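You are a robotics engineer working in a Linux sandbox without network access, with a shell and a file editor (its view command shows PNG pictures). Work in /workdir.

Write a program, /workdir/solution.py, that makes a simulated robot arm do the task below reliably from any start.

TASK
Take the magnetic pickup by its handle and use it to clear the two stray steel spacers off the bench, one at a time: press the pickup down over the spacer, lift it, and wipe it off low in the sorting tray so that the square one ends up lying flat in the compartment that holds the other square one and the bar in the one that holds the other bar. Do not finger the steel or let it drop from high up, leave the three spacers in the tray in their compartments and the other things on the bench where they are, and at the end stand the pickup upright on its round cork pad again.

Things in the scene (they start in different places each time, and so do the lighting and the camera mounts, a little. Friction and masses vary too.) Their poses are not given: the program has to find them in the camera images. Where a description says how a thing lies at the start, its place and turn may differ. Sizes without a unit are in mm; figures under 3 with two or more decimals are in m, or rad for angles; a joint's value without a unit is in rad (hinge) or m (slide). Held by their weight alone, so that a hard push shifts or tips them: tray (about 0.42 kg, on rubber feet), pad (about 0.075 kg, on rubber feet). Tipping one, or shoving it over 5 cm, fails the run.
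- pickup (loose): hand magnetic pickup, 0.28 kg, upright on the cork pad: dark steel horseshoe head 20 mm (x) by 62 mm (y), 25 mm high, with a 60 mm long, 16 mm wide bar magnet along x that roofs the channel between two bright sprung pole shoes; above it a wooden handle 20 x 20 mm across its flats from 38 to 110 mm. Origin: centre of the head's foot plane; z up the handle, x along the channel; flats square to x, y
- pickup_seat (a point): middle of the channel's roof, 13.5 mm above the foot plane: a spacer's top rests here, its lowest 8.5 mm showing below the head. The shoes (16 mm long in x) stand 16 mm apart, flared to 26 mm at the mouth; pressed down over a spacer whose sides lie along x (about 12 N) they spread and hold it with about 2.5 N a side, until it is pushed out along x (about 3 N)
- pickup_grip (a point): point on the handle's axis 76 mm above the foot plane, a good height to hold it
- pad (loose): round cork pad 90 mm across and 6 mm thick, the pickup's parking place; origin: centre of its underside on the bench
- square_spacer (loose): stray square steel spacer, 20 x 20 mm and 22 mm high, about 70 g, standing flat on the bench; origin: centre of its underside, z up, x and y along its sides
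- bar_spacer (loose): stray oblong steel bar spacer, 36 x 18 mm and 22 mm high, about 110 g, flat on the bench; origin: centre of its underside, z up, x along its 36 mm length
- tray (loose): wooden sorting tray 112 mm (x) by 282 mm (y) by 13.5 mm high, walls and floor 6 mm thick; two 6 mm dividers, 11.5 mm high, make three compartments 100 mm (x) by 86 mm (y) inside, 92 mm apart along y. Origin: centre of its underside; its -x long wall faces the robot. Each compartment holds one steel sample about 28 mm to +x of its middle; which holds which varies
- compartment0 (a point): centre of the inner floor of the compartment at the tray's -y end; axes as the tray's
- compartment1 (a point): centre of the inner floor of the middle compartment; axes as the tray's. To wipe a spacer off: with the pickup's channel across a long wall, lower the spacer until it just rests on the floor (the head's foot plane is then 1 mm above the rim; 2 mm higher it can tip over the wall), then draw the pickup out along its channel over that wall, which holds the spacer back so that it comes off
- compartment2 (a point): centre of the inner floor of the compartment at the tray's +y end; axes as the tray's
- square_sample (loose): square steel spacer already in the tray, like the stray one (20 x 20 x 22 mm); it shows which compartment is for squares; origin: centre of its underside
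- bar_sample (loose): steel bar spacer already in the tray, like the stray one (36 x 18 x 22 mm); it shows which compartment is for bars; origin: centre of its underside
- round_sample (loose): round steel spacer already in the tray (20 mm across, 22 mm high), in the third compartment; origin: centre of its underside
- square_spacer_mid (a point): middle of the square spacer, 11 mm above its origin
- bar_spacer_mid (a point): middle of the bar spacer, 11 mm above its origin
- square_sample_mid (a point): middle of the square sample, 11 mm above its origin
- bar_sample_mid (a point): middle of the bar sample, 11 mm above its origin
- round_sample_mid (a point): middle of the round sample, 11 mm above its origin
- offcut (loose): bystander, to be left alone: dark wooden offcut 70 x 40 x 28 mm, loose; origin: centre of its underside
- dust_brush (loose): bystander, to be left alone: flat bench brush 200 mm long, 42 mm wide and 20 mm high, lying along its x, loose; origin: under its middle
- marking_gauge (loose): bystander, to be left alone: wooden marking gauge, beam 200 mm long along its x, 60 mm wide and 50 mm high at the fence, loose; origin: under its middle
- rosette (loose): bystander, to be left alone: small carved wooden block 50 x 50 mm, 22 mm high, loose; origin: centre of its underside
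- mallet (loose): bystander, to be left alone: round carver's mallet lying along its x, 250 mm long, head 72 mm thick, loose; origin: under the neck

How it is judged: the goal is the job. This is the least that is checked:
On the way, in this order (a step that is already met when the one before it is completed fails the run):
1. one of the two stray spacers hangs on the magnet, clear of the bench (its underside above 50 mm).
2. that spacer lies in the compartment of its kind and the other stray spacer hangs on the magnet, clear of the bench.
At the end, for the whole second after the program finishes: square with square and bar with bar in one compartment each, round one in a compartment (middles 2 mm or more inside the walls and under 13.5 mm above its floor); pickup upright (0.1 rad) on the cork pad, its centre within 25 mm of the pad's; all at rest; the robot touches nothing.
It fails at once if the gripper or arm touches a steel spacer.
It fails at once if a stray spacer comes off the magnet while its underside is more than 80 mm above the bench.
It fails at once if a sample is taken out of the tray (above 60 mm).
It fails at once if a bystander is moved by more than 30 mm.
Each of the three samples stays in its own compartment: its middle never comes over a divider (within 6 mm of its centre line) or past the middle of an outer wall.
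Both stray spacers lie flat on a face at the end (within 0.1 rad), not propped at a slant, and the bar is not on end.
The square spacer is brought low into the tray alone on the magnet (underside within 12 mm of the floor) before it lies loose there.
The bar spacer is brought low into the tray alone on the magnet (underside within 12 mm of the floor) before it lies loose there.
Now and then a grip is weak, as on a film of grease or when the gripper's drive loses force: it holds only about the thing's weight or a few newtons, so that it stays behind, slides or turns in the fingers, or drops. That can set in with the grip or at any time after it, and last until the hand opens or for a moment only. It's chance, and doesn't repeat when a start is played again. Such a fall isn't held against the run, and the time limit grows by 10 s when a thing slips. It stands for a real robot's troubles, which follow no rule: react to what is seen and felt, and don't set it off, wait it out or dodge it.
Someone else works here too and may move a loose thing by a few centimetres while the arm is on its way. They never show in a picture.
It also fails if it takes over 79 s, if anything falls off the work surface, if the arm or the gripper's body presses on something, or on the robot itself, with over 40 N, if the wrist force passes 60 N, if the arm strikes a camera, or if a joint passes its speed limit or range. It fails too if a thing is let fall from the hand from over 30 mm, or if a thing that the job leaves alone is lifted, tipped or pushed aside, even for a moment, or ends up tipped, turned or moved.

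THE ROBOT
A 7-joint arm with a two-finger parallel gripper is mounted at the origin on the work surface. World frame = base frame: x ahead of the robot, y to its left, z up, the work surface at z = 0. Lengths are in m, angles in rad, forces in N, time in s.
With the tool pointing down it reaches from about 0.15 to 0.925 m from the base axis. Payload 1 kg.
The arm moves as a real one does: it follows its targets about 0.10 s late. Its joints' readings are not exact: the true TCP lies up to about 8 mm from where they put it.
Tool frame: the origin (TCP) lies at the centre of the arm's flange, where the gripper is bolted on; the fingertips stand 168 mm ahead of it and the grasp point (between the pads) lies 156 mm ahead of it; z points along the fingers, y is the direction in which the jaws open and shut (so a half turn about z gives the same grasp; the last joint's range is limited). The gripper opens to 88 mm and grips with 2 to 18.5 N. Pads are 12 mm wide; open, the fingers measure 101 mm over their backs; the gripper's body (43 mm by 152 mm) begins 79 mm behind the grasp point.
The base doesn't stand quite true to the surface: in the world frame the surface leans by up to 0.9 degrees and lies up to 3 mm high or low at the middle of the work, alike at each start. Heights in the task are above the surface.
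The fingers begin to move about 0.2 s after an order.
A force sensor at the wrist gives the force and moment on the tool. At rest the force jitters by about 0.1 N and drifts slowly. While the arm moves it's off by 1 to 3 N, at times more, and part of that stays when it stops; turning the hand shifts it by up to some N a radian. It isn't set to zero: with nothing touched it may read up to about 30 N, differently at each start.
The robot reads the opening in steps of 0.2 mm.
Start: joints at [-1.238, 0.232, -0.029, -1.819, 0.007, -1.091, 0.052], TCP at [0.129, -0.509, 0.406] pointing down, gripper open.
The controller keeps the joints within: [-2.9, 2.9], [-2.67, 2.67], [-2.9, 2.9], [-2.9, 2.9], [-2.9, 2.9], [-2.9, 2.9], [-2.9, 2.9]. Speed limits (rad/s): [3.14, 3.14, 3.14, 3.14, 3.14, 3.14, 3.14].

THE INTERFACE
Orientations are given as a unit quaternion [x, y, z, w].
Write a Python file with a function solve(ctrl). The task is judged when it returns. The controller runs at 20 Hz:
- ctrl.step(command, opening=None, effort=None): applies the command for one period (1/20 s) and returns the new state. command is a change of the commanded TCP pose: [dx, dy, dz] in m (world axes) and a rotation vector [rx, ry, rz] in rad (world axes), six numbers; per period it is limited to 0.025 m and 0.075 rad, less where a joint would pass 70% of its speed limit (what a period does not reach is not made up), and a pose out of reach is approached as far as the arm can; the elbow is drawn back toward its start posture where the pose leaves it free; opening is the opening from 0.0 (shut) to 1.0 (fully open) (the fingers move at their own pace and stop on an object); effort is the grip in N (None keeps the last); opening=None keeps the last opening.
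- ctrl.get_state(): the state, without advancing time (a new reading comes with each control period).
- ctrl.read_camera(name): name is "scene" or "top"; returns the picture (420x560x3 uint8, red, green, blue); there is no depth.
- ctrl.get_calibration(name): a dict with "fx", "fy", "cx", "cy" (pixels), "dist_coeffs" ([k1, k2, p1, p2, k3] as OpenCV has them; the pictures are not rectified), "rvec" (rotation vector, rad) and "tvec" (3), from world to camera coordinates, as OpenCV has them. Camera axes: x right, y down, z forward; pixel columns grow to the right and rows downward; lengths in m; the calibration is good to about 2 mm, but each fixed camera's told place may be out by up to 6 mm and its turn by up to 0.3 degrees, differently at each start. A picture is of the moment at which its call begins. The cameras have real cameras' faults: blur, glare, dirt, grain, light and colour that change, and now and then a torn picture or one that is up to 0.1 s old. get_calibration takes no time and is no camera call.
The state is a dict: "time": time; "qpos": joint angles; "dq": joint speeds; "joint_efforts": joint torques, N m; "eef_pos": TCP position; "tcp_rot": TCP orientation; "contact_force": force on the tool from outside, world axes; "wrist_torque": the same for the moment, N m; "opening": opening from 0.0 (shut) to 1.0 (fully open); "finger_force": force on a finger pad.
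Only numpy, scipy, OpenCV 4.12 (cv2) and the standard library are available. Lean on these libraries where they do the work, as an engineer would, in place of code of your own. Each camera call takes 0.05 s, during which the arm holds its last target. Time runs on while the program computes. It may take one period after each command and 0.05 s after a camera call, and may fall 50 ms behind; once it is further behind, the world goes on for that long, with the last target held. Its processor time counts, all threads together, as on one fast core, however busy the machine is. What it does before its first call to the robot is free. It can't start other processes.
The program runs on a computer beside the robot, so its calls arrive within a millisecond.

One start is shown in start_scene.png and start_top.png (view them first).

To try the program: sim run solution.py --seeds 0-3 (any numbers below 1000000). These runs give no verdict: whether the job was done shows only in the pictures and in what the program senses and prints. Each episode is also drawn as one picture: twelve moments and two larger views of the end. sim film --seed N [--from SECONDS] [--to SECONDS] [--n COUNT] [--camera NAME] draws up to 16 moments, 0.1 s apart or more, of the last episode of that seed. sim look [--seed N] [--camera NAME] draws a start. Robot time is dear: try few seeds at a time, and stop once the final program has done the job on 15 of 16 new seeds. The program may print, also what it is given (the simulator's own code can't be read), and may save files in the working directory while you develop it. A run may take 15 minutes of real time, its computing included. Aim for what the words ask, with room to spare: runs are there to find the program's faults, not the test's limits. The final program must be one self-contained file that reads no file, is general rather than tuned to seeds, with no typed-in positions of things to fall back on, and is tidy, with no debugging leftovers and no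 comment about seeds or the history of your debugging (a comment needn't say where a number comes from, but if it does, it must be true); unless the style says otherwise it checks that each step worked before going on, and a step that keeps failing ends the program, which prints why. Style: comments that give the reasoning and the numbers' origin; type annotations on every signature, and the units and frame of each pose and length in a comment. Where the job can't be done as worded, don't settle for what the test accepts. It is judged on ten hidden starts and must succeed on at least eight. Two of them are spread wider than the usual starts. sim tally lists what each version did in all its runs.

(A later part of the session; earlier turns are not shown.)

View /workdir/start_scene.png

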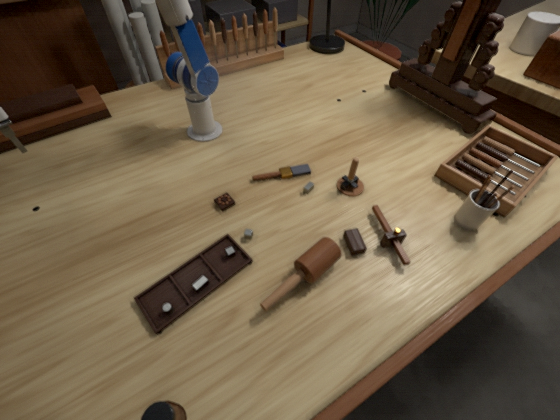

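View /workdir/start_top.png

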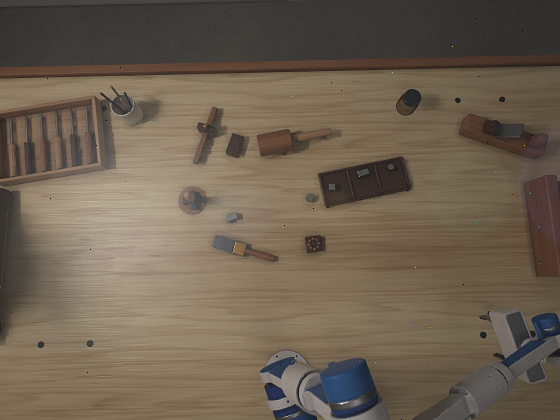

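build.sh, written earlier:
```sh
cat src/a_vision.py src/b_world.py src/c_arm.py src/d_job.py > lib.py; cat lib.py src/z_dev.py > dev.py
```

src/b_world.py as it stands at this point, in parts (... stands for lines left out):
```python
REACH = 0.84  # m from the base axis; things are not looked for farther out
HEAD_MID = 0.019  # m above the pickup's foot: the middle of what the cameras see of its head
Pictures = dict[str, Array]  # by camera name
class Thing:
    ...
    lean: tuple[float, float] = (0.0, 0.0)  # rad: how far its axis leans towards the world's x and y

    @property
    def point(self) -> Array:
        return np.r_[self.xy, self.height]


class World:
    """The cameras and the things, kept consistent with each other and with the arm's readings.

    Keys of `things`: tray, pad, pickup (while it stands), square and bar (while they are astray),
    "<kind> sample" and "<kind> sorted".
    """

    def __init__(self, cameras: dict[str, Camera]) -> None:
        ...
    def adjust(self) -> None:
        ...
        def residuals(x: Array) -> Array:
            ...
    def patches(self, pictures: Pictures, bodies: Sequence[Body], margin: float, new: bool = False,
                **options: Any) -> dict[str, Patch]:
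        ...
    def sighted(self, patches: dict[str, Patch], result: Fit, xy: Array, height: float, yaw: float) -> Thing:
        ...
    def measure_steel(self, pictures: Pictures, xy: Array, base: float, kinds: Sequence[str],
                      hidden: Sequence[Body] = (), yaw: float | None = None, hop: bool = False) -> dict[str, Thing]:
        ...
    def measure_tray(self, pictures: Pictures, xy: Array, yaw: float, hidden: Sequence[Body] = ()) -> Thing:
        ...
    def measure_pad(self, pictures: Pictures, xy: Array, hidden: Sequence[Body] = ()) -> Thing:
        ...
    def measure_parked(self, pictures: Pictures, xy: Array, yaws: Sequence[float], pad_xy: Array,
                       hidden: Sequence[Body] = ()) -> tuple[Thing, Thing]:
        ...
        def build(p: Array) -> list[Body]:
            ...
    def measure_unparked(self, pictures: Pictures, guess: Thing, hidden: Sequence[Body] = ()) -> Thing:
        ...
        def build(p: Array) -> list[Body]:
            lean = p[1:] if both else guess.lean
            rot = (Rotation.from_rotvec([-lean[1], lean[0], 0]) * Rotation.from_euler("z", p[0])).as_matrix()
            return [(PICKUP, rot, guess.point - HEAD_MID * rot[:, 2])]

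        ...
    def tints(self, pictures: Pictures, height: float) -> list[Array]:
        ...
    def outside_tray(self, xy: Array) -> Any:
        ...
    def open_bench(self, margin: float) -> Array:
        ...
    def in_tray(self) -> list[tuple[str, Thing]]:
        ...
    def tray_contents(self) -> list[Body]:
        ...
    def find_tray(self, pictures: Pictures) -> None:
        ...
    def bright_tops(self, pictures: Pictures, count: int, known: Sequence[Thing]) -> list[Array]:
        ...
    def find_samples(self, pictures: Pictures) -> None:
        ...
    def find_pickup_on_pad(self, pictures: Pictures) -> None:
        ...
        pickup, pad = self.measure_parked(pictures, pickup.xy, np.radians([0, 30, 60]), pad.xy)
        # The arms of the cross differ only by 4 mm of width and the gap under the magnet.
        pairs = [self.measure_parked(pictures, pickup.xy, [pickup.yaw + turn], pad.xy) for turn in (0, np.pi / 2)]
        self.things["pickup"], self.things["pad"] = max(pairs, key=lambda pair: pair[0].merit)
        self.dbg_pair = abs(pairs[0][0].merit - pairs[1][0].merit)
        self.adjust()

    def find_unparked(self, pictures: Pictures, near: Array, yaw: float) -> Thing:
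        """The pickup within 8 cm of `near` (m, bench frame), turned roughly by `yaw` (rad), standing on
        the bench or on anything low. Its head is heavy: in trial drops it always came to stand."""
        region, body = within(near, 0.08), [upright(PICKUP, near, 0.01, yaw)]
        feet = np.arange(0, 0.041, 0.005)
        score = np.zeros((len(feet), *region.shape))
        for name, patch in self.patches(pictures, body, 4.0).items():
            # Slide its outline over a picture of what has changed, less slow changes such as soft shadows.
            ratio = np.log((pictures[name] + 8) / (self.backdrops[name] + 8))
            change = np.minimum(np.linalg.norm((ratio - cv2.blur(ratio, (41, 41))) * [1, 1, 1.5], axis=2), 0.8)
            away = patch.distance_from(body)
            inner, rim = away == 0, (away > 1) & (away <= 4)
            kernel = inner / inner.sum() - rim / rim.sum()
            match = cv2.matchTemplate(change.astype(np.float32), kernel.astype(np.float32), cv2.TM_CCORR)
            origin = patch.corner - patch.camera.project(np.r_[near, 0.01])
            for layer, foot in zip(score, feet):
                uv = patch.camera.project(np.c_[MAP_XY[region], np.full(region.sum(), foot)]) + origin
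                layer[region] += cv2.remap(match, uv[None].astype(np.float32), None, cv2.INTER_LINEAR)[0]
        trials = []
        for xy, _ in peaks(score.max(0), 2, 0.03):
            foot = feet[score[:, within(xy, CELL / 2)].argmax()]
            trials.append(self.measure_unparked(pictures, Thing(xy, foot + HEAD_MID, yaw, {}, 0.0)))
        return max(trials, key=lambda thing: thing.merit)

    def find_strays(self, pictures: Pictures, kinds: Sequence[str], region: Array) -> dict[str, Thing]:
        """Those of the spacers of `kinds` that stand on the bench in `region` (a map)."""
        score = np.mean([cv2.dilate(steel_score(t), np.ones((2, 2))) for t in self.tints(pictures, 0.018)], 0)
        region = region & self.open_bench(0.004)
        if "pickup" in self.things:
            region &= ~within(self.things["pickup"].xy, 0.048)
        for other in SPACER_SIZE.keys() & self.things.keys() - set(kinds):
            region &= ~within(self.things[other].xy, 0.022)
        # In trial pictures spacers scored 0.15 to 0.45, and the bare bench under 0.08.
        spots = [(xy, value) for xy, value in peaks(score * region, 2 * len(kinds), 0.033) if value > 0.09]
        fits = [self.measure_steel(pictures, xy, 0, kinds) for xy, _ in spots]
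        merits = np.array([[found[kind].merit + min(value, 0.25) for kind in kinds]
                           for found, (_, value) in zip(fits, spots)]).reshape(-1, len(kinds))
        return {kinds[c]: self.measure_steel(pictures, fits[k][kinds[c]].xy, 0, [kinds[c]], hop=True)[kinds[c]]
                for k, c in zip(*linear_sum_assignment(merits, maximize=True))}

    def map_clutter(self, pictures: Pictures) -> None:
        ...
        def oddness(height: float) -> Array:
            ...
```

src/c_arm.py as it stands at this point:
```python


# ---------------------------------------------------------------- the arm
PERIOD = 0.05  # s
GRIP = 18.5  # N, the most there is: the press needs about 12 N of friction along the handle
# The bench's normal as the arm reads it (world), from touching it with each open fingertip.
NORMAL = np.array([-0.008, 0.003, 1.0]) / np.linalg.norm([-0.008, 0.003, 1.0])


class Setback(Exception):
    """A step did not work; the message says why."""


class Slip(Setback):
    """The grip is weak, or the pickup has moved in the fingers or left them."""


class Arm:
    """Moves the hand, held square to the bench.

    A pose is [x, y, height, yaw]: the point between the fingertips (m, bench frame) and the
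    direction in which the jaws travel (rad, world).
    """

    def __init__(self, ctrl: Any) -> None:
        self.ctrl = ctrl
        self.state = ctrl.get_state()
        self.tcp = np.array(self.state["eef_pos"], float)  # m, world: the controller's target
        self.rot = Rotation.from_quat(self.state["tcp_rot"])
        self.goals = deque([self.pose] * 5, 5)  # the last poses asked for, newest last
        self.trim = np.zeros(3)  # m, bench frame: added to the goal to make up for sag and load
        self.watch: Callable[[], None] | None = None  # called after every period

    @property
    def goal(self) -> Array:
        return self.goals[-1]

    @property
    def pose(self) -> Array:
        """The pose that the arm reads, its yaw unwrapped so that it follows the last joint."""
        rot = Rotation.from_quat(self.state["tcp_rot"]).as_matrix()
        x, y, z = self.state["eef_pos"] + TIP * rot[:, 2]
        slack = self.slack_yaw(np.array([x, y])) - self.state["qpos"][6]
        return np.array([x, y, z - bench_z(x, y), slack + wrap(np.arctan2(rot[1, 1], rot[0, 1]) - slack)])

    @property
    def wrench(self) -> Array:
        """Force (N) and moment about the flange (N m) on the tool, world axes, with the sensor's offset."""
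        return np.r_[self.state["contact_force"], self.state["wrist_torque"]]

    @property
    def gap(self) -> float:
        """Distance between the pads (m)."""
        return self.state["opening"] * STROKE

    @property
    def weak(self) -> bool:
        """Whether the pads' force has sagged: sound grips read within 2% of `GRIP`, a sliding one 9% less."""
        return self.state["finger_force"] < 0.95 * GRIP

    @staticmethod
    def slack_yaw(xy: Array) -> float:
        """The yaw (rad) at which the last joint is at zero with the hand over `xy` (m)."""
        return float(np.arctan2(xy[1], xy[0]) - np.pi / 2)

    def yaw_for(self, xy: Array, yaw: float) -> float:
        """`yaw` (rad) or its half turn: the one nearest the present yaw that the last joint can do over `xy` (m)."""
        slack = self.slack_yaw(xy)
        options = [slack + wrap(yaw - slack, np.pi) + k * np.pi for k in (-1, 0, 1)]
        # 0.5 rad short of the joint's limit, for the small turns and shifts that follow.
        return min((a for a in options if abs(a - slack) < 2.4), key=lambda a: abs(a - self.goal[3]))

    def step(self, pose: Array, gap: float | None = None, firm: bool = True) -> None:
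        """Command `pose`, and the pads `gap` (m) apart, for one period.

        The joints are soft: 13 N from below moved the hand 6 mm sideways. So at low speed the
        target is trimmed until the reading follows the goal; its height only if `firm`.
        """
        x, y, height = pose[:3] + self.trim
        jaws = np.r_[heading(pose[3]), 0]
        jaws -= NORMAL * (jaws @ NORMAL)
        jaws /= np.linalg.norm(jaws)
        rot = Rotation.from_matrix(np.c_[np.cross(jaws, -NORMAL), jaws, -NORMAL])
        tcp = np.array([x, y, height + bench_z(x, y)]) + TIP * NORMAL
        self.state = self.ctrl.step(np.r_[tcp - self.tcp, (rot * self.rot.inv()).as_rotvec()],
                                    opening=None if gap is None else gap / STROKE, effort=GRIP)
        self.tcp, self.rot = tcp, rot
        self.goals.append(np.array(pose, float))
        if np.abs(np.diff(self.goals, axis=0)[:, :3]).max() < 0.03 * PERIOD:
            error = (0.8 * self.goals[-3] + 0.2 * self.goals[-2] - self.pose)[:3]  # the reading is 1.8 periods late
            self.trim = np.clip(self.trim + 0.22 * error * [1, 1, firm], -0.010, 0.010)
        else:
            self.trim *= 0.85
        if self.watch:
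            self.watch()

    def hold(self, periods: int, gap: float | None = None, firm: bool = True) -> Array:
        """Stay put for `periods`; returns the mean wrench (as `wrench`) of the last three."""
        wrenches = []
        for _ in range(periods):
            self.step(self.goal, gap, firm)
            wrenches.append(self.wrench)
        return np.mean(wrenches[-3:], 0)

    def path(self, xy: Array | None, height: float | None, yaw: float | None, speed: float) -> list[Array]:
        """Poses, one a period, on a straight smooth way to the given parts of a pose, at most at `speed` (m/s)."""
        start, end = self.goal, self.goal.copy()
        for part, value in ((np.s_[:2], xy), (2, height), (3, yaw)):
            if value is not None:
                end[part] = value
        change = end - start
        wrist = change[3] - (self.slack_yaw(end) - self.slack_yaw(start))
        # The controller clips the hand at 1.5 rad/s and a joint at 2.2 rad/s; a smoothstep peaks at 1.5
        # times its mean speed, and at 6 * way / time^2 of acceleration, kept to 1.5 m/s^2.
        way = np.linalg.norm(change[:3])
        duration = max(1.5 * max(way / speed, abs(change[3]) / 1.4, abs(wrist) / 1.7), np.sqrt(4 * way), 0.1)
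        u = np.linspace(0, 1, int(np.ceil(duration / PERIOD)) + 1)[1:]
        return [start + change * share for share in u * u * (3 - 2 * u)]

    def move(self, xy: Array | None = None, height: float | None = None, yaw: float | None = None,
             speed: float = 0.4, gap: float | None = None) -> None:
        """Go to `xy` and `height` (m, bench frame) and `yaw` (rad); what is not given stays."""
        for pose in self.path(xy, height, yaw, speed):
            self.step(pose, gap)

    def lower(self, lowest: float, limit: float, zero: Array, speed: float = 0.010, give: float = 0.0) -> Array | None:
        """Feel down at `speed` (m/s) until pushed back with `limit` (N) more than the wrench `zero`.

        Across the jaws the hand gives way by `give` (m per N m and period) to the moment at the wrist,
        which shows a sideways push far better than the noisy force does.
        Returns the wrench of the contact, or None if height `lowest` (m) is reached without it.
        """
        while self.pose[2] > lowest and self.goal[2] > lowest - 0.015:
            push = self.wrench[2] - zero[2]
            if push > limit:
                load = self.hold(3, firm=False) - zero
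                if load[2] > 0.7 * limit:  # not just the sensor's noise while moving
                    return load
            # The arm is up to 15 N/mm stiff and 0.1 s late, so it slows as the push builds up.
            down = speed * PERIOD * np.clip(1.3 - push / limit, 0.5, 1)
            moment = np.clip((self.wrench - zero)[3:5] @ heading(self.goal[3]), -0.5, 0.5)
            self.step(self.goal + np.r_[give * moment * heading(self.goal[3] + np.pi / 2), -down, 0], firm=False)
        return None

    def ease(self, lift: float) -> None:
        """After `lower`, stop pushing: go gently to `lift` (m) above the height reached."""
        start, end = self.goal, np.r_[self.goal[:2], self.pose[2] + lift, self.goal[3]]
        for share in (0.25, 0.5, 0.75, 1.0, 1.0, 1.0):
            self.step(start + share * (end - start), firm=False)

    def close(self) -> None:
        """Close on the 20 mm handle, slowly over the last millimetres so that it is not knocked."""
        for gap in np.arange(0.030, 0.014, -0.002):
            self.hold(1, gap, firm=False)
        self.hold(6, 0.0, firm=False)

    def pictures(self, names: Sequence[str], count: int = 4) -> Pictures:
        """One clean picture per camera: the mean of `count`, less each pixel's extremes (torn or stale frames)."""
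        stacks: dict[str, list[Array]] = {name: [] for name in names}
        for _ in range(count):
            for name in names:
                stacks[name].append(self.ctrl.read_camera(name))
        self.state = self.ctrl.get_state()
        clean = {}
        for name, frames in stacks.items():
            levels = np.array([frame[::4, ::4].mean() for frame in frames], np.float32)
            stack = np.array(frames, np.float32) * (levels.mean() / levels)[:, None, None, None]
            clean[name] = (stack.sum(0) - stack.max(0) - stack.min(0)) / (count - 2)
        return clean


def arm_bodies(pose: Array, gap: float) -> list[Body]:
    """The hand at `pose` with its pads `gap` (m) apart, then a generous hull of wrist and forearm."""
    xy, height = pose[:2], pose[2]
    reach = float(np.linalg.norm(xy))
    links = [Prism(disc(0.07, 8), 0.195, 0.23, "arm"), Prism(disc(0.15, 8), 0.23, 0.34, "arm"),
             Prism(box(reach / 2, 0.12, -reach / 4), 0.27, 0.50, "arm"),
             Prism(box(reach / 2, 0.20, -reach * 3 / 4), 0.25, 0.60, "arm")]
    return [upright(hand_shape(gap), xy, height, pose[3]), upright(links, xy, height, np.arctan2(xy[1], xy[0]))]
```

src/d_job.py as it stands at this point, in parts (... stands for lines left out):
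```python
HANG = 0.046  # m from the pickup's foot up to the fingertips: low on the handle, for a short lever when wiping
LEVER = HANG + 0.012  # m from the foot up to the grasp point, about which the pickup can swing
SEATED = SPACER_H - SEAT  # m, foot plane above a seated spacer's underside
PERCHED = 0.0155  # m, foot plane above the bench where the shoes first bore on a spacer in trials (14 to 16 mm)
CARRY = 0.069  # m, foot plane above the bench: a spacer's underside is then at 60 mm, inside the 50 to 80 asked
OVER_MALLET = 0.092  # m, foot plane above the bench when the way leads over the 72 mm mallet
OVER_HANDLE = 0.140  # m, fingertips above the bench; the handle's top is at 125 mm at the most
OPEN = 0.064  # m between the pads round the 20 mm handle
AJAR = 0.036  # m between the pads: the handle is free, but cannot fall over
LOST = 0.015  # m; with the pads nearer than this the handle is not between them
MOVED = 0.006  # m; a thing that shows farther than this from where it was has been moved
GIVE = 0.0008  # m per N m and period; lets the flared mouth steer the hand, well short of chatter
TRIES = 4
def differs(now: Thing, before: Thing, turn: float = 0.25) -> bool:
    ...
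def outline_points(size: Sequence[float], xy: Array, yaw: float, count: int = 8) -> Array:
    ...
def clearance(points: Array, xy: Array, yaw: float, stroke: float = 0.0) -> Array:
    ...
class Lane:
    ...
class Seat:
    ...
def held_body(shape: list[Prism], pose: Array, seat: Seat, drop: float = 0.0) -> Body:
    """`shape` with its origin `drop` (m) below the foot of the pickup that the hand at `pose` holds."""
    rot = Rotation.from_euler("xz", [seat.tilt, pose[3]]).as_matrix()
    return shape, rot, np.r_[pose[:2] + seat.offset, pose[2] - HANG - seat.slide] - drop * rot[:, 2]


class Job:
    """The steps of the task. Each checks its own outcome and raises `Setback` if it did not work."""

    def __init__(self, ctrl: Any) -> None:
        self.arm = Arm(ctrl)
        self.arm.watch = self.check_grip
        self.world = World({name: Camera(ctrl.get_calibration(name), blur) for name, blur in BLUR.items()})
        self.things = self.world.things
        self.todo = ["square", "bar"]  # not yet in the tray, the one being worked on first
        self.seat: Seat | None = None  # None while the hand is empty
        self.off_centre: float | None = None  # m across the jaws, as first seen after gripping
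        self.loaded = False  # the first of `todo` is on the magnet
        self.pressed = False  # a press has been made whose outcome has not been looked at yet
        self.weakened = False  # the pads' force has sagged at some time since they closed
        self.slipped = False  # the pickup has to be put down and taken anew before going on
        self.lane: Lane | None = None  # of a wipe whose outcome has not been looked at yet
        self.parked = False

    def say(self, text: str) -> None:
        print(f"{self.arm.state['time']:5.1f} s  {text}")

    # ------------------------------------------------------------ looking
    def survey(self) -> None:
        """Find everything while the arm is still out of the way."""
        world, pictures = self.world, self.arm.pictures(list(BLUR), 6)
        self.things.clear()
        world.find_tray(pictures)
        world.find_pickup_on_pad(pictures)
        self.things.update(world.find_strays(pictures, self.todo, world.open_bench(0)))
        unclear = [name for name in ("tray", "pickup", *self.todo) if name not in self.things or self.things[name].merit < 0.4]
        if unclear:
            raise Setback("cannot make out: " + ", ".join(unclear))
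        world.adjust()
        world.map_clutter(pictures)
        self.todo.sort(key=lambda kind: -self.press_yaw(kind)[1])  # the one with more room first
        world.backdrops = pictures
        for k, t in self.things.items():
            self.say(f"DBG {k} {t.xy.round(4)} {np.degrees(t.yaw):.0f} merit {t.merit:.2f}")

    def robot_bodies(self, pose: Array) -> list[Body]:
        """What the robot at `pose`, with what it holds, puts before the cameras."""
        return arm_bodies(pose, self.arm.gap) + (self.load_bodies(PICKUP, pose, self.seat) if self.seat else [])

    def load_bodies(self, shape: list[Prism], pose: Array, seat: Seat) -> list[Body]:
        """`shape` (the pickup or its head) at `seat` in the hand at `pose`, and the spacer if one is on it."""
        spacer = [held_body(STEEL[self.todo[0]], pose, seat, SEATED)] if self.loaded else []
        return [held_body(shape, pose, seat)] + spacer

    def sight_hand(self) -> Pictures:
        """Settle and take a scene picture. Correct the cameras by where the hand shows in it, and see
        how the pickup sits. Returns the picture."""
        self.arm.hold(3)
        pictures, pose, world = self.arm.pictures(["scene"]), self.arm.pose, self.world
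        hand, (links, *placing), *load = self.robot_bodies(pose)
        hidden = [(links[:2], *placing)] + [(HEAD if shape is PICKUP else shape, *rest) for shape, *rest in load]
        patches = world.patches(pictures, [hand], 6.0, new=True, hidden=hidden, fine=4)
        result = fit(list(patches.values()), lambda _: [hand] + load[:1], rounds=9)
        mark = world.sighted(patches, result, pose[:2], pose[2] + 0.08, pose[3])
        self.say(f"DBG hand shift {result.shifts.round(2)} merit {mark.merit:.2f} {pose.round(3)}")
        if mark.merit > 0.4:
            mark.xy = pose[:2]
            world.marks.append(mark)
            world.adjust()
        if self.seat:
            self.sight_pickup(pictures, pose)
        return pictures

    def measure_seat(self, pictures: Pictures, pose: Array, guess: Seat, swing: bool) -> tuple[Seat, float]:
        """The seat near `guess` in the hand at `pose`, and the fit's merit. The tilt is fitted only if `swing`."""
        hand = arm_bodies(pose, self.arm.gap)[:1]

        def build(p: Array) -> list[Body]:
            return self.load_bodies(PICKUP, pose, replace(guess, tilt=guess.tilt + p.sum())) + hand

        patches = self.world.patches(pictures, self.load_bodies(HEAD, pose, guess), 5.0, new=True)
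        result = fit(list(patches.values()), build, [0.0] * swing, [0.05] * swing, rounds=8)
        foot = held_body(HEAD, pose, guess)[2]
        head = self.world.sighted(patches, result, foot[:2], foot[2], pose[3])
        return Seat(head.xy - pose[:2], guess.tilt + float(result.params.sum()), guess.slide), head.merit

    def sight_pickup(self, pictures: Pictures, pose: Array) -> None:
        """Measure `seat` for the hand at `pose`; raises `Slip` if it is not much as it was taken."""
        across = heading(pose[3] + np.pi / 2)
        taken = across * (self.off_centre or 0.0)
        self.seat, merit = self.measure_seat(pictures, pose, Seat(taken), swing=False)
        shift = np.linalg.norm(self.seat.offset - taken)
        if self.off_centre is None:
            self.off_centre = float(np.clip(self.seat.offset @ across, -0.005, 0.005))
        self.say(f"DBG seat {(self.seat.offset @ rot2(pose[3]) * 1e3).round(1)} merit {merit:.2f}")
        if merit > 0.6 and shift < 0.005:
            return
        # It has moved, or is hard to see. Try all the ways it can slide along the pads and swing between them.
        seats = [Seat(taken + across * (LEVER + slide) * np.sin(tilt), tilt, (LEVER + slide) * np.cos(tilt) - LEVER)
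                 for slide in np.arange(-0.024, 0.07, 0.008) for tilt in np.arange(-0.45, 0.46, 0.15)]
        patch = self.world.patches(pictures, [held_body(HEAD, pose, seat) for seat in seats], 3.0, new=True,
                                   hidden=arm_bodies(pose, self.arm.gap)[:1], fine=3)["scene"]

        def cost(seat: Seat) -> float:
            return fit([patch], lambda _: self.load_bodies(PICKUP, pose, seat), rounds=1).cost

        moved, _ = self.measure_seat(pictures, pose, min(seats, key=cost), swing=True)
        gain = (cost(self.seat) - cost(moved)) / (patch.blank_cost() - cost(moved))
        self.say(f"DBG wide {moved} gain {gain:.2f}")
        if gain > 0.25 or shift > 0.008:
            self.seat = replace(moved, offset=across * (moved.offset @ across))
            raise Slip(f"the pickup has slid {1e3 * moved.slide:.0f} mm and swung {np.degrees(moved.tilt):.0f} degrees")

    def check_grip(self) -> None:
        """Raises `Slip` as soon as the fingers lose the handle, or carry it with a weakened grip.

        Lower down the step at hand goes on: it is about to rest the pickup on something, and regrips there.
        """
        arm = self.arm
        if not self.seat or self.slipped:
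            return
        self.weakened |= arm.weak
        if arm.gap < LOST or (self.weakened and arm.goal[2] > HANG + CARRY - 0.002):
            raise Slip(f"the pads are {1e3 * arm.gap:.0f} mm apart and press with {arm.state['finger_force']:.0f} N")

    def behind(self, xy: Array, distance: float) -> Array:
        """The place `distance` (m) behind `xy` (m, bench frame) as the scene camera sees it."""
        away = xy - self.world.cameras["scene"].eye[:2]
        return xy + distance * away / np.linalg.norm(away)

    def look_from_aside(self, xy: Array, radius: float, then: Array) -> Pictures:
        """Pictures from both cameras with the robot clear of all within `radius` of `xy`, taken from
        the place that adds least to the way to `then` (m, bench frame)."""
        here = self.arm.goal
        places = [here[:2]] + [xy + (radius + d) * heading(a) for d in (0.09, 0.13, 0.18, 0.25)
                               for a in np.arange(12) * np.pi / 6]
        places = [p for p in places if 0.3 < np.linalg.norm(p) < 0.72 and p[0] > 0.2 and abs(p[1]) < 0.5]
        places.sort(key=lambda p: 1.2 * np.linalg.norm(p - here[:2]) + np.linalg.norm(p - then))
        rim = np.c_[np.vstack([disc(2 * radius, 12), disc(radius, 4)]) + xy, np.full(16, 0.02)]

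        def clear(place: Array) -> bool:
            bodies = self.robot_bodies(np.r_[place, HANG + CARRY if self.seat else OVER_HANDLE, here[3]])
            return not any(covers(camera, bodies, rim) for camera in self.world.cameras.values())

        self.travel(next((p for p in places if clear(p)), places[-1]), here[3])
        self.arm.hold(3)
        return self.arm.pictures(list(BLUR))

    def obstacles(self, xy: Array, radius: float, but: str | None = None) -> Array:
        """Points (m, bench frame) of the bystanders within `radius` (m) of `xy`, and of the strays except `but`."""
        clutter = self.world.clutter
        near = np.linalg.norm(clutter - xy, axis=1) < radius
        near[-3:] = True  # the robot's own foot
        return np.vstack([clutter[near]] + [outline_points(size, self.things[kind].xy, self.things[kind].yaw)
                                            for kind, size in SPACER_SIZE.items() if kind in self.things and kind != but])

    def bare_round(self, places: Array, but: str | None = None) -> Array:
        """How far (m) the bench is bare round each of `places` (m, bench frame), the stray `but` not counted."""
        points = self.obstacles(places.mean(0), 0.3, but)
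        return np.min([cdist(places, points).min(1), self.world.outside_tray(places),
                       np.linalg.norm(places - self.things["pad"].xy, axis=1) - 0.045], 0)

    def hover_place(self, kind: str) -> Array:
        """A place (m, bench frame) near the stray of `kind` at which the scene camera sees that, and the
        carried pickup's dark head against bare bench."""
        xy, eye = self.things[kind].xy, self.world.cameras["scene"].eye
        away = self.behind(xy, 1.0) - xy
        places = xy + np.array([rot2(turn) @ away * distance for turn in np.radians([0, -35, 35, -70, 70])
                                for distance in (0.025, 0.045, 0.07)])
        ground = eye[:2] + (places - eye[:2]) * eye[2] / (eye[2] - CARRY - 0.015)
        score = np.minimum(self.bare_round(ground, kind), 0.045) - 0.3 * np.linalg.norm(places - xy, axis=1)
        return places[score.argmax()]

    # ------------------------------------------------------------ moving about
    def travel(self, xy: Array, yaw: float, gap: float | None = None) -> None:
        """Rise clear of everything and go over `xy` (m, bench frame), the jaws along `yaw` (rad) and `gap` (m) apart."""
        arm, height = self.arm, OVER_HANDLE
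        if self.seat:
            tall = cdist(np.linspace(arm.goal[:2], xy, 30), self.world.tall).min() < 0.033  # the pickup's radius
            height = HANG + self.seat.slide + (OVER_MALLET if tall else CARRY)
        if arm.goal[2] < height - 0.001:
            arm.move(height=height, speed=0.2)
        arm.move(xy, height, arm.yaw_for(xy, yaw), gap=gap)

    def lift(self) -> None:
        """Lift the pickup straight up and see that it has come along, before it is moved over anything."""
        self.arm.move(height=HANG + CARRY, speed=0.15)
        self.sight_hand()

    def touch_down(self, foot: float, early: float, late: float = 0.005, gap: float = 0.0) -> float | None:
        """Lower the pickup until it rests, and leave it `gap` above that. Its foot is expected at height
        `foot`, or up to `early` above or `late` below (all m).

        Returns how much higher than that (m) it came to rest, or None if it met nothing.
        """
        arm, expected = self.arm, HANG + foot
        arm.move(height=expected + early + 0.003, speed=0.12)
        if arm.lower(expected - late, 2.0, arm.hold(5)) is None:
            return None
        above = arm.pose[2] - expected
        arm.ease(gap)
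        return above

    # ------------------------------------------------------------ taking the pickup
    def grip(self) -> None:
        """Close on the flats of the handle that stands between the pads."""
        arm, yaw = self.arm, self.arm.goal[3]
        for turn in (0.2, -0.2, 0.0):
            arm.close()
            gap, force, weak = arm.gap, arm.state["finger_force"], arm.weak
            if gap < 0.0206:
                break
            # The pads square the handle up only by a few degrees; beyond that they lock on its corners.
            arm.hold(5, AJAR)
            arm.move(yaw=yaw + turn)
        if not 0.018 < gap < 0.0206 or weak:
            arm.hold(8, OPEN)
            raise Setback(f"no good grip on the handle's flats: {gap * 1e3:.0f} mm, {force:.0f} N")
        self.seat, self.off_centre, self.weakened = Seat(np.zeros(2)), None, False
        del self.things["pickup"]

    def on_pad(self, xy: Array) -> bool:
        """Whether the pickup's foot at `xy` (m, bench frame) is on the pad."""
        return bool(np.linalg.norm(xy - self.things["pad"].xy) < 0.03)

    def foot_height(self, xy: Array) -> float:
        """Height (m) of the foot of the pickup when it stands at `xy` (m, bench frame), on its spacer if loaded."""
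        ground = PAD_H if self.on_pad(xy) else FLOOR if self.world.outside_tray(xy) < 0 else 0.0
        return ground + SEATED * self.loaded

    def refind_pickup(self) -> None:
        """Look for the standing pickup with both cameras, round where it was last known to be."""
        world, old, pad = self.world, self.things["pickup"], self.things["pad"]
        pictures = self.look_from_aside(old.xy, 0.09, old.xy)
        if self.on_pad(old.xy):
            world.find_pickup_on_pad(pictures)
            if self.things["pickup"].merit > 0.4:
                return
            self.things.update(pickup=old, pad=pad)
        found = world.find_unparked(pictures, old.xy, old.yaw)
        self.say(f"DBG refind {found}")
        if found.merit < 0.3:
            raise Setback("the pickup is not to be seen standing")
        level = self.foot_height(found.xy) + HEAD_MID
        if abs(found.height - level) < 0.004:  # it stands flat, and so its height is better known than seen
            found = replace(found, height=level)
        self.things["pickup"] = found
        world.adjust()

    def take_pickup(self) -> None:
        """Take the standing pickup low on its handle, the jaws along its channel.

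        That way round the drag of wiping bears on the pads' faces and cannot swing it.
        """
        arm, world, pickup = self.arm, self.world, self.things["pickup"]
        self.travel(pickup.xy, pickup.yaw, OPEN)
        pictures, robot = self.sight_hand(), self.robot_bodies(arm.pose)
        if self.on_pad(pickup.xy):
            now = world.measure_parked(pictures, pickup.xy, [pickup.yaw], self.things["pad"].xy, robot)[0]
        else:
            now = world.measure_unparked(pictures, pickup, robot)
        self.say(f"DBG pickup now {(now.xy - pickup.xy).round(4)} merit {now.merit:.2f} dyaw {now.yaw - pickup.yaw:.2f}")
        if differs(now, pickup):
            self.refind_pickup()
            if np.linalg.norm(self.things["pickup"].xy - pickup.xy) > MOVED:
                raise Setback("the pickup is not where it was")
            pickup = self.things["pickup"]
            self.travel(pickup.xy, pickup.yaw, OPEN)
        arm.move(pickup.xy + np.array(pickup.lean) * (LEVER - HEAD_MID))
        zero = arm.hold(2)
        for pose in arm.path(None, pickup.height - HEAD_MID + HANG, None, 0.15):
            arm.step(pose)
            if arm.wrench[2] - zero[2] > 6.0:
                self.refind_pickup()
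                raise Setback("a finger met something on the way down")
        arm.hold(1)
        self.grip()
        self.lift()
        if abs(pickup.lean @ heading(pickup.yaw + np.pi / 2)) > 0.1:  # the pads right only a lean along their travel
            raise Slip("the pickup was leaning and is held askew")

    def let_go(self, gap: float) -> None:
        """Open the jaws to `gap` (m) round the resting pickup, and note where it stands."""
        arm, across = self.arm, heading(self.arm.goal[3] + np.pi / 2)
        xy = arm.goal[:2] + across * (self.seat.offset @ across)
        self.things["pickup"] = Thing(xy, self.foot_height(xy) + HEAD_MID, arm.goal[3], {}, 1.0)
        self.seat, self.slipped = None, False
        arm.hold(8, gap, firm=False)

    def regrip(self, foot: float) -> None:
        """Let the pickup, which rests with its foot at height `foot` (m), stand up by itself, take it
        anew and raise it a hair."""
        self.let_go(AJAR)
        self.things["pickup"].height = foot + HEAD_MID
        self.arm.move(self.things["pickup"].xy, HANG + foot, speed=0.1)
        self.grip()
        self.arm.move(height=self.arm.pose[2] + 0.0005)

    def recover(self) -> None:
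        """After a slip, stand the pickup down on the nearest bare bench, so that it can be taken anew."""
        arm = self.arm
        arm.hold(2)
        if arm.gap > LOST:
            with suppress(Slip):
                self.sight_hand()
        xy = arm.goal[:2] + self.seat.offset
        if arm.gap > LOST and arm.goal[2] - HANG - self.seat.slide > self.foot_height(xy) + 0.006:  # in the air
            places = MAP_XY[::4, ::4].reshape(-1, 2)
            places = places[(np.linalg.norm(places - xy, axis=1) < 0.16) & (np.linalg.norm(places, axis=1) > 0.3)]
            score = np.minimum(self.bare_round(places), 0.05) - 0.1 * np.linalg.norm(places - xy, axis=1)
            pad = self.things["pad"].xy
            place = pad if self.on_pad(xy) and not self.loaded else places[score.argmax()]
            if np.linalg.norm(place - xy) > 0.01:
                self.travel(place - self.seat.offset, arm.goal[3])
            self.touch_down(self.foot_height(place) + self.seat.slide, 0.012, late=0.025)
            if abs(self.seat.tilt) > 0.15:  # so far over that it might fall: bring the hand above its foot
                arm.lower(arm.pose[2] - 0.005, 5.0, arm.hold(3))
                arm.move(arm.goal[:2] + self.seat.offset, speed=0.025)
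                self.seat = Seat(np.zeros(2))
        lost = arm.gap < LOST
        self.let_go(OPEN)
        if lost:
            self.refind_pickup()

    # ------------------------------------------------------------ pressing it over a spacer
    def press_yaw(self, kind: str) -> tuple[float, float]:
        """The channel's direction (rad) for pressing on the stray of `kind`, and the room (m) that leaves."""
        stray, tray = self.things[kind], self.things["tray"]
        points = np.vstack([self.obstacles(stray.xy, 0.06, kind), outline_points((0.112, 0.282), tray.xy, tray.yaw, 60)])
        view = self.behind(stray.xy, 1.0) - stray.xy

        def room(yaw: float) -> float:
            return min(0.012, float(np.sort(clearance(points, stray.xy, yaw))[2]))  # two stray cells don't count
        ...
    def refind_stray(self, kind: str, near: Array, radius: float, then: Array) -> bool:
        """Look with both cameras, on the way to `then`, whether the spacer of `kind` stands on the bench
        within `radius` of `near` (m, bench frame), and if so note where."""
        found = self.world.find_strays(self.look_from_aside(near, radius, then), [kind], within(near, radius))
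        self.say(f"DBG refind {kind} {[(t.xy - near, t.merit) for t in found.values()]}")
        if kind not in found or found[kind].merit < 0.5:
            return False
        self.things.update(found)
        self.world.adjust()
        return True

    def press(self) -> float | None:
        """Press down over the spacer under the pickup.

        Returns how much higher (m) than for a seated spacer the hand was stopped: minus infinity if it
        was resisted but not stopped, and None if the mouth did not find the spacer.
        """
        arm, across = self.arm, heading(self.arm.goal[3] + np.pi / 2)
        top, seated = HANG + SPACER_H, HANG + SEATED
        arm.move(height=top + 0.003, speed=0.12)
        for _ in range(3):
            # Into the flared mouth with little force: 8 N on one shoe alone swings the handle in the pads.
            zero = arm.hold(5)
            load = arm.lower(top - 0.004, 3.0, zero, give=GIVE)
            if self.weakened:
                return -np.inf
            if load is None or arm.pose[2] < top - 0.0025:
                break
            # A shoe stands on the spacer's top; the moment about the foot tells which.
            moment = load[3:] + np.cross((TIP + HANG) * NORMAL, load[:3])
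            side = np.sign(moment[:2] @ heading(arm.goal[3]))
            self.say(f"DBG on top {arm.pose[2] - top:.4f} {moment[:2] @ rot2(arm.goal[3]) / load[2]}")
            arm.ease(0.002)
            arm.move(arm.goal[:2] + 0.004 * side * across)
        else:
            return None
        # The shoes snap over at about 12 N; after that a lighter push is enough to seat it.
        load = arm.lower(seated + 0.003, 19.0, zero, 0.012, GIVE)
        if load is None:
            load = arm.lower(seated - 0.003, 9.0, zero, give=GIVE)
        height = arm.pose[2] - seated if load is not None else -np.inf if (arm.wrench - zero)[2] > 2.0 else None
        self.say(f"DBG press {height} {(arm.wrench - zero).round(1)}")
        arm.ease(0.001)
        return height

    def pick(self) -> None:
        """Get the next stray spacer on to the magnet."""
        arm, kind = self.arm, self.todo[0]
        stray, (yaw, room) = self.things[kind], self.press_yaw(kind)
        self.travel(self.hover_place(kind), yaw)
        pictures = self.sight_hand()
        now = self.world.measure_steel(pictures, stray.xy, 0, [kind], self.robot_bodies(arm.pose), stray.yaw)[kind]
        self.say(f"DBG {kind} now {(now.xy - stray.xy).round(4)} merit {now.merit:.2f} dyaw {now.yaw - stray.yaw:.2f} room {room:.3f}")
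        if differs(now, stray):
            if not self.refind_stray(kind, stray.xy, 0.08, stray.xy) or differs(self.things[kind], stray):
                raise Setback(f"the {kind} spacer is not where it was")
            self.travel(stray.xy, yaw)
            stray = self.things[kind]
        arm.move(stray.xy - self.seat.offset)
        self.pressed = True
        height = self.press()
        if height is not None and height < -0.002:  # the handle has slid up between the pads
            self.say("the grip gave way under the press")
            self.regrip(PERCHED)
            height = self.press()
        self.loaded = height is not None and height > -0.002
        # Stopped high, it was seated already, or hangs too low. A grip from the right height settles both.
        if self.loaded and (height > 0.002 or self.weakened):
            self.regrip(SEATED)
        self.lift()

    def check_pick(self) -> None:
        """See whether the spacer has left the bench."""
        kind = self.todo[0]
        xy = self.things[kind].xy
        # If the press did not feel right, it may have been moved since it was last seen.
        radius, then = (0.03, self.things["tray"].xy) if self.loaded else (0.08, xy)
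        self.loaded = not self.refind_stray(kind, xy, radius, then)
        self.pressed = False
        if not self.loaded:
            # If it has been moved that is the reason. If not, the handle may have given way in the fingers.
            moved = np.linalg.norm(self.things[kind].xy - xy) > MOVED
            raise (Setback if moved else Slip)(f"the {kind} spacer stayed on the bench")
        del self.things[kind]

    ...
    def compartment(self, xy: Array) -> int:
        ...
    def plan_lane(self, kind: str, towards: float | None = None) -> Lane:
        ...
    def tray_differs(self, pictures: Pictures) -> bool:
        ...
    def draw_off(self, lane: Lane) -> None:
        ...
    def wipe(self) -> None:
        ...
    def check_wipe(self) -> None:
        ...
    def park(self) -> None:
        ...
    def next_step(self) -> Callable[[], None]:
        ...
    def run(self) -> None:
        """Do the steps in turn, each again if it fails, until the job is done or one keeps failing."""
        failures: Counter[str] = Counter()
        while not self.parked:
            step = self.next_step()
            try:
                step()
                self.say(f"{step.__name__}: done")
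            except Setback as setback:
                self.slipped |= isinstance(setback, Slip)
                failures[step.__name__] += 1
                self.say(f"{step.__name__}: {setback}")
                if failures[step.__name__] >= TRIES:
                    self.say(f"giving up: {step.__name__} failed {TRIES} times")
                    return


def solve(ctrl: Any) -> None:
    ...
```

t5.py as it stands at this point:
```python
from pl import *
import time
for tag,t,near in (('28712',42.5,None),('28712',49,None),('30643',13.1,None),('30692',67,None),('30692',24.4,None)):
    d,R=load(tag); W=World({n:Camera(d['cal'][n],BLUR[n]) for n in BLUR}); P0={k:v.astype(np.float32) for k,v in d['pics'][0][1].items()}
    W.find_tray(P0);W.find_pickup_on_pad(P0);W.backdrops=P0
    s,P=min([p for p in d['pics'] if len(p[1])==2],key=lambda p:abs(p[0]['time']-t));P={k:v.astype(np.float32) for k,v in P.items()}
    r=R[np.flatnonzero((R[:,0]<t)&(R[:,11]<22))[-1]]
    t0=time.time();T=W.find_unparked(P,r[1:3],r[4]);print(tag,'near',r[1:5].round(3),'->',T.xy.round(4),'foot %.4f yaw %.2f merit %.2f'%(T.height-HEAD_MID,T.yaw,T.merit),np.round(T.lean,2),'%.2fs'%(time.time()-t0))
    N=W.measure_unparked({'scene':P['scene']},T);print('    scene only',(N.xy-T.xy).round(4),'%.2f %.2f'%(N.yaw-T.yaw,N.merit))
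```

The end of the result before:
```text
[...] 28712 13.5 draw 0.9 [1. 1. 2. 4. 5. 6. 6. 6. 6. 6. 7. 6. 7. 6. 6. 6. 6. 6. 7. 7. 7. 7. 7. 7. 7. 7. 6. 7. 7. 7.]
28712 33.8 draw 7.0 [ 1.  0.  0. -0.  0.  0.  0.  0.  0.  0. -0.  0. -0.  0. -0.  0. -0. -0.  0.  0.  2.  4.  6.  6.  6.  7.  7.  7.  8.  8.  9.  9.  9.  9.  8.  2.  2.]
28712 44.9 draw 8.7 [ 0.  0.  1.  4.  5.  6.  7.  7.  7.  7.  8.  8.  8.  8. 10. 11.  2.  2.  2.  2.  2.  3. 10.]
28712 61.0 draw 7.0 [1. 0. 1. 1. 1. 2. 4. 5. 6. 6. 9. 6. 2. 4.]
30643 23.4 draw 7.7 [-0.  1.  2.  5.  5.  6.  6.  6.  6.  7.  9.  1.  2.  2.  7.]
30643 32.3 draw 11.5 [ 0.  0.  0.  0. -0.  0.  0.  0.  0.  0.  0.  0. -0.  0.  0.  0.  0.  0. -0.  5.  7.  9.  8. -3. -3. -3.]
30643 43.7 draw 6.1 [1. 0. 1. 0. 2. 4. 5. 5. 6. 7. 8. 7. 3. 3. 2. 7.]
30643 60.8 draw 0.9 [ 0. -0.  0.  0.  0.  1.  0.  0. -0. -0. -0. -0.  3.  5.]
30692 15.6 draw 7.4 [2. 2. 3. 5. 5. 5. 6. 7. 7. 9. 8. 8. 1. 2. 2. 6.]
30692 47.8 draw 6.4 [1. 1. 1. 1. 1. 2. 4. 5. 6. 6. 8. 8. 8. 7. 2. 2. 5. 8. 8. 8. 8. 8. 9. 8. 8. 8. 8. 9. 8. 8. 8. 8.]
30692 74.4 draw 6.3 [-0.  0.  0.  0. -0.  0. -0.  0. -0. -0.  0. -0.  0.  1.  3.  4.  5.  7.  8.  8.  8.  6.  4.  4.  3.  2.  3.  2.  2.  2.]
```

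```bash
cd /workdir; python3 - <<'E'
def rep(a,b):
    global s
    assert s.count(a)==1,a
    s=s.replace(a,b)
p='/workdir/src/b_world.py';s=open(p).read()
rep('''class World:
''','''def leaning(point: Array, yaw: float, lean: Sequence[float]) -> list[Body]:
    """The pickup with the middle of its head at `point` (m, bench frame); `yaw` and `lean` as in `Thing`."""
    rot = (Rotation.from_rotvec([-lean[1], lean[0], 0]) * Rotation.from_euler("z", yaw)).as_matrix()
    return [(PICKUP, rot, point - HEAD_MID * rot[:, 2])]


class World:
''')
rep('''            lean = p[1:] if both else guess.lean
            rot = (Rotation.from_rotvec([-lean[1], lean[0], 0]) * Rotation.from_euler("z", p[0])).as_matrix()
            return [(PICKUP, rot, guess.point - HEAD_MID * rot[:, 2])]
''','''            return leaning(guess.point, p[0], p[1:] if both else guess.lean)
''')
a=s.index('    def find_unparked(');b=s.index('    def find_strays(')
s=s[:a]+'''    def find_unparked(self, pictures: Pictures, near: Array, yaw: float) -> Thing:
        """The pickup within 8 cm of `near` (m, bench frame), turned roughly by `yaw` (rad), on the bench or
        on anything low. Its head is heavy, so after a drop it stands, or leans on what it has hit."""
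        middle, region = np.r_[near, 0.03], MAP_XY[within(near, 0.08)]
        points = np.vstack([np.c_[region, np.full(len(region), HEAD_MID + foot)] for foot in np.arange(0, 0.036, 0.005)])
        leans = [np.zeros(2)] + [angle * heading(yaw + k * np.pi / 4) for angle in (0.25, 0.5, 0.75) for k in range(8)]
        score = np.zeros((len(leans), len(points)))
        for name, patch in self.patches(pictures, [leaning(middle, yaw, lean)[0] for lean in leans], 4.0).items():
            # Slide its outline over a picture of what has changed, less slow changes such as soft shadows.
            ratio = np.log((pictures[name] + 8) / (self.backdrops[name] + 8))
            change = np.minimum(np.linalg.norm(ratio - cv2.blur(ratio, (41, 41)), axis=2), 0.6).astype(np.float32)
            uv = (patch.camera.project(points) - patch.camera.project(middle) + patch.corner).astype(np.float32)
            for row, lean in zip(score, leans):
                away = patch.distance_from(leaning(middle, yaw, lean))
                inner, rim = away == 0, (away > 1) & (away <= 4)
                kernel = (inner - rim * inner.sum() / rim.sum()) / np.sqrt(inner.sum())
                match = cv2.matchTemplate(change, kernel.astype(np.float32), cv2.TM_CCORR)
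                row += cv2.remap(match, uv.reshape(-1, len(region), 2), None, cv2.INTER_LINEAR).ravel()
        trials = []
        for k in {0, *np.argsort(score.max(1))[-2:]}:  # upright, and the two best leans
            x, y, height = points[score[k].argmax()]
            trials.append(self.measure_unparked(pictures, Thing(np.array([x, y]), height, yaw, {}, 0.0, tuple(leans[k]))))
        return max(trials, key=lambda thing: thing.merit)

'''+s[b:]
open(p,'w').write(s)

p='/workdir/src/c_arm.py';s=open(p).read()
rep('''        self.watch: Callable''','''        self.pushes: list[float] = []  # N, what `lower` has felt in each period
        self.watch: Callable''')
rep('''            push = self.wrench[2] - zero[2]
''','''            push = self.wrench[2] - zero[2]
            self.pushes.append(push)
''')
open(p,'w').write(s)

p='/workdir/src/d_job.py';s=open(p).read()
import re
s=re.sub(r'PERCHED = .*\n','',s)
rep('''        if not self.seat or self.slipped:
            return
        self.weakened |= arm.weak
        if arm.gap < LOST or (self.weakened and arm.goal[2] > HANG + CARRY - 0.002):
''','''        if not self.seat:
            return
        self.weakened |= arm.weak
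        if arm.gap < LOST or (self.weakened and not self.slipped and arm.goal[2] > HANG + CARRY - 0.002):
''')
rep('np.array(pickup.lean) * (LEVER - HEAD_MID)','np.tan(pickup.lean) * (LEVER - HEAD_MID)')
a=s.index('    def recover(self)');b=s.index('    # ------------------------------------------------------------ pressing')
s=s[:a]+'''    def recover(self) -> None:
        """After a slip, stand the pickup on the nearest bare bench and grip it anew, or else see where it fell."""
        arm = self.arm
        with suppress(Slip):
            self.sight_hand()
        xy, foot = arm.goal[:2] + self.seat.offset, arm.goal[2] - HANG - self.seat.slide
        if arm.gap < LOST or foot < 0.03:  # it has fallen, or as good as: too low to be carried anywhere
            if arm.gap > LOST and foot > self.foot_height(xy) + 0.004:
                arm.lower(arm.goal[2] - foot, 2.0, arm.hold(3), speed=0.025)
            self.let_go(OPEN)
            self.refind_pickup()
            return
        places = MAP_XY[::4, ::4].reshape(-1, 2)
        places = places[(np.linalg.norm(places - xy, axis=1) < 0.16) & (np.linalg.norm(places, axis=1) > 0.3)]
        score = np.minimum(self.bare_round(places), 0.05) - 0.1 * np.linalg.norm(places - xy, axis=1)
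        place = self.things["pad"].xy if self.on_pad(xy) and not self.loaded else places[score.argmax()]
        if np.linalg.norm(place - xy) > 0.01:
            self.travel(place - self.seat.offset, arm.goal[3])
        self.touch_down(self.foot_height(place) + self.seat.slide, 0.012, late=0.015)
        if abs(self.seat.tilt) < 0.15:
            self.regrip(self.foot_height(place))
            self.lift()
            return
        # So far over, it might fall when let go: press it on to its foot and bring the hand above that.
        arm.lower(arm.pose[2] - 0.005, 5.0, arm.hold(3))
        arm.move(arm.goal[:2] + self.seat.offset, speed=0.025)
        self.seat = Seat(np.zeros(2))
        self.let_go(OPEN)

'''+s[b:]
rep('''    def press(self) -> float | None:
        """Press down over the spacer under the pickup.

        Returns how much higher (m) than for a seated spacer the hand was stopped: minus infinity if it
        was resisted but not stopped, and None if the mouth did not find the spacer.
        """''','''    def press(self) -> bool:
        """Press down over the spacer under the pickup. Returns whether it felt like seating it."""''')
rep('return -np.inf','return False')
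rep('''        else:
            return None
        # The shoes snap over at about 12 N; after that a lighter push is enough to seat it.
''','''        else:
            return False
        # The shoes snap over at up to 12 N; after that a lighter push is enough to seat it.
        arm.pushes.clear()
''')
a=s.index('        height = arm.pose[2] - seated if');b=s.index('    def pick(self)')
s=s[:a]+'''        stopped = load is not None and abs(arm.pose[2] - seated) < 0.002
        # The snap shows as a sudden fall of the push: 4 N or more in trial presses, 1 N without it.
        pushes = np.array(arm.pushes + [arm.wrench[2] - zero[2]])
        snapped = (np.maximum.accumulate(pushes) - pushes).max() > 3.0 and pushes[-1] > 2.0
        self.say(f"DBG press {arm.pose[2] - seated:.4f} {stopped} {snapped} {pushes[-1]:.1f}")
        arm.ease(0.001)
        self.weakened |= not stopped  # the handle has given way between the pads
        return bool(stopped or snapped)

'''+s[b:]
a=s.index('        height = self.press()\n');b=s.index('    def check_pick')
s=s[:a]+'''        self.loaded = self.press()
        if self.loaded and self.weakened:  # it stands firmly only on a seated spacer
            self.regrip(SEATED)
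        self.lift()

'''+s[b:]
rep('''            # If it has been moved that is the reason. If not, the handle may have given way in the fingers.
            moved = np.linalg.norm(self.things[kind].xy - xy) > MOVED
            raise (Setback if moved else Slip)(''','''            raise Setback(''')
rep('''the pads' force has sagged at some time since they closed''','''since the pads closed, their force has sagged or a press has gone wrong''')
rep('''            raise Slip(f"the pads are {1e3 * arm.gap:.0f} mm apart and press with {arm.state['finger_force']:.0f} N")''','''            raise Slip("the pickup has left the fingers" if arm.gap < LOST else "the grip has to be renewed")''')
rep('''                self.say(f"{step.__name__}: done")
''','''                failures[step.__name__] = 0
                self.say(f"{step.__name__}: done")
''')
open(p,'w').write(s)
E
sed -i "s/for tag,t,near in .*/for tag,t in (('28712',68.9),('28712',75.2),('30643',13.0),('30692',67),('30692',24.4)):/; s/(R\[:,0\]<t)&(R\[:,11\]<22)/(R[:,0]<min(t,68))\&(R[:,11]<22)/" t5.py; sh build.sh; python3 t5.py
```

```text
28712 near [ 0.541 -0.172  0.115 -0.425] -> [ 0.5436 -0.1663] foot 0.0233 yaw -0.39 merit 0.58 [-0.2  -0.46] 1.09s
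    scene only [ 0.0002 -0.0002] -0.00 0.59
28712 near [ 0.541 -0.172  0.115 -0.425] -> [ 0.5448 -0.167 ] foot 0.0203 yaw -0.36 merit 0.53 [-0.07 -0.46] 1.23s
    scene only [ 0.0003 -0.0003] 0.02 0.54
30643 near [ 0.448  0.036  0.115 -0.484] -> [0.461  0.0496] foot -0.0005 yaw -0.44 merit 0.69 [0.   0.01] 0.68s
    scene only [0.     0.0004] -0.06 0.72
30692 near [ 0.51   0.151  0.115 -3.054] -> [0.5111 0.136 ] foot 0.0020 yaw -3.06 merit 0.63 [-0.02  0.01] 0.69s
    scene only [ 0.0002 -0.0008] 0.03 0.70
30692 near [ 0.511  0.109  0.064 -1.369] -> [0.5126 0.1109] foot 0.0098 yaw -1.37 merit 0.55 [0.   0.02] 0.70s
    scene only [-0.     -0.0005] -0.01 0.69
```

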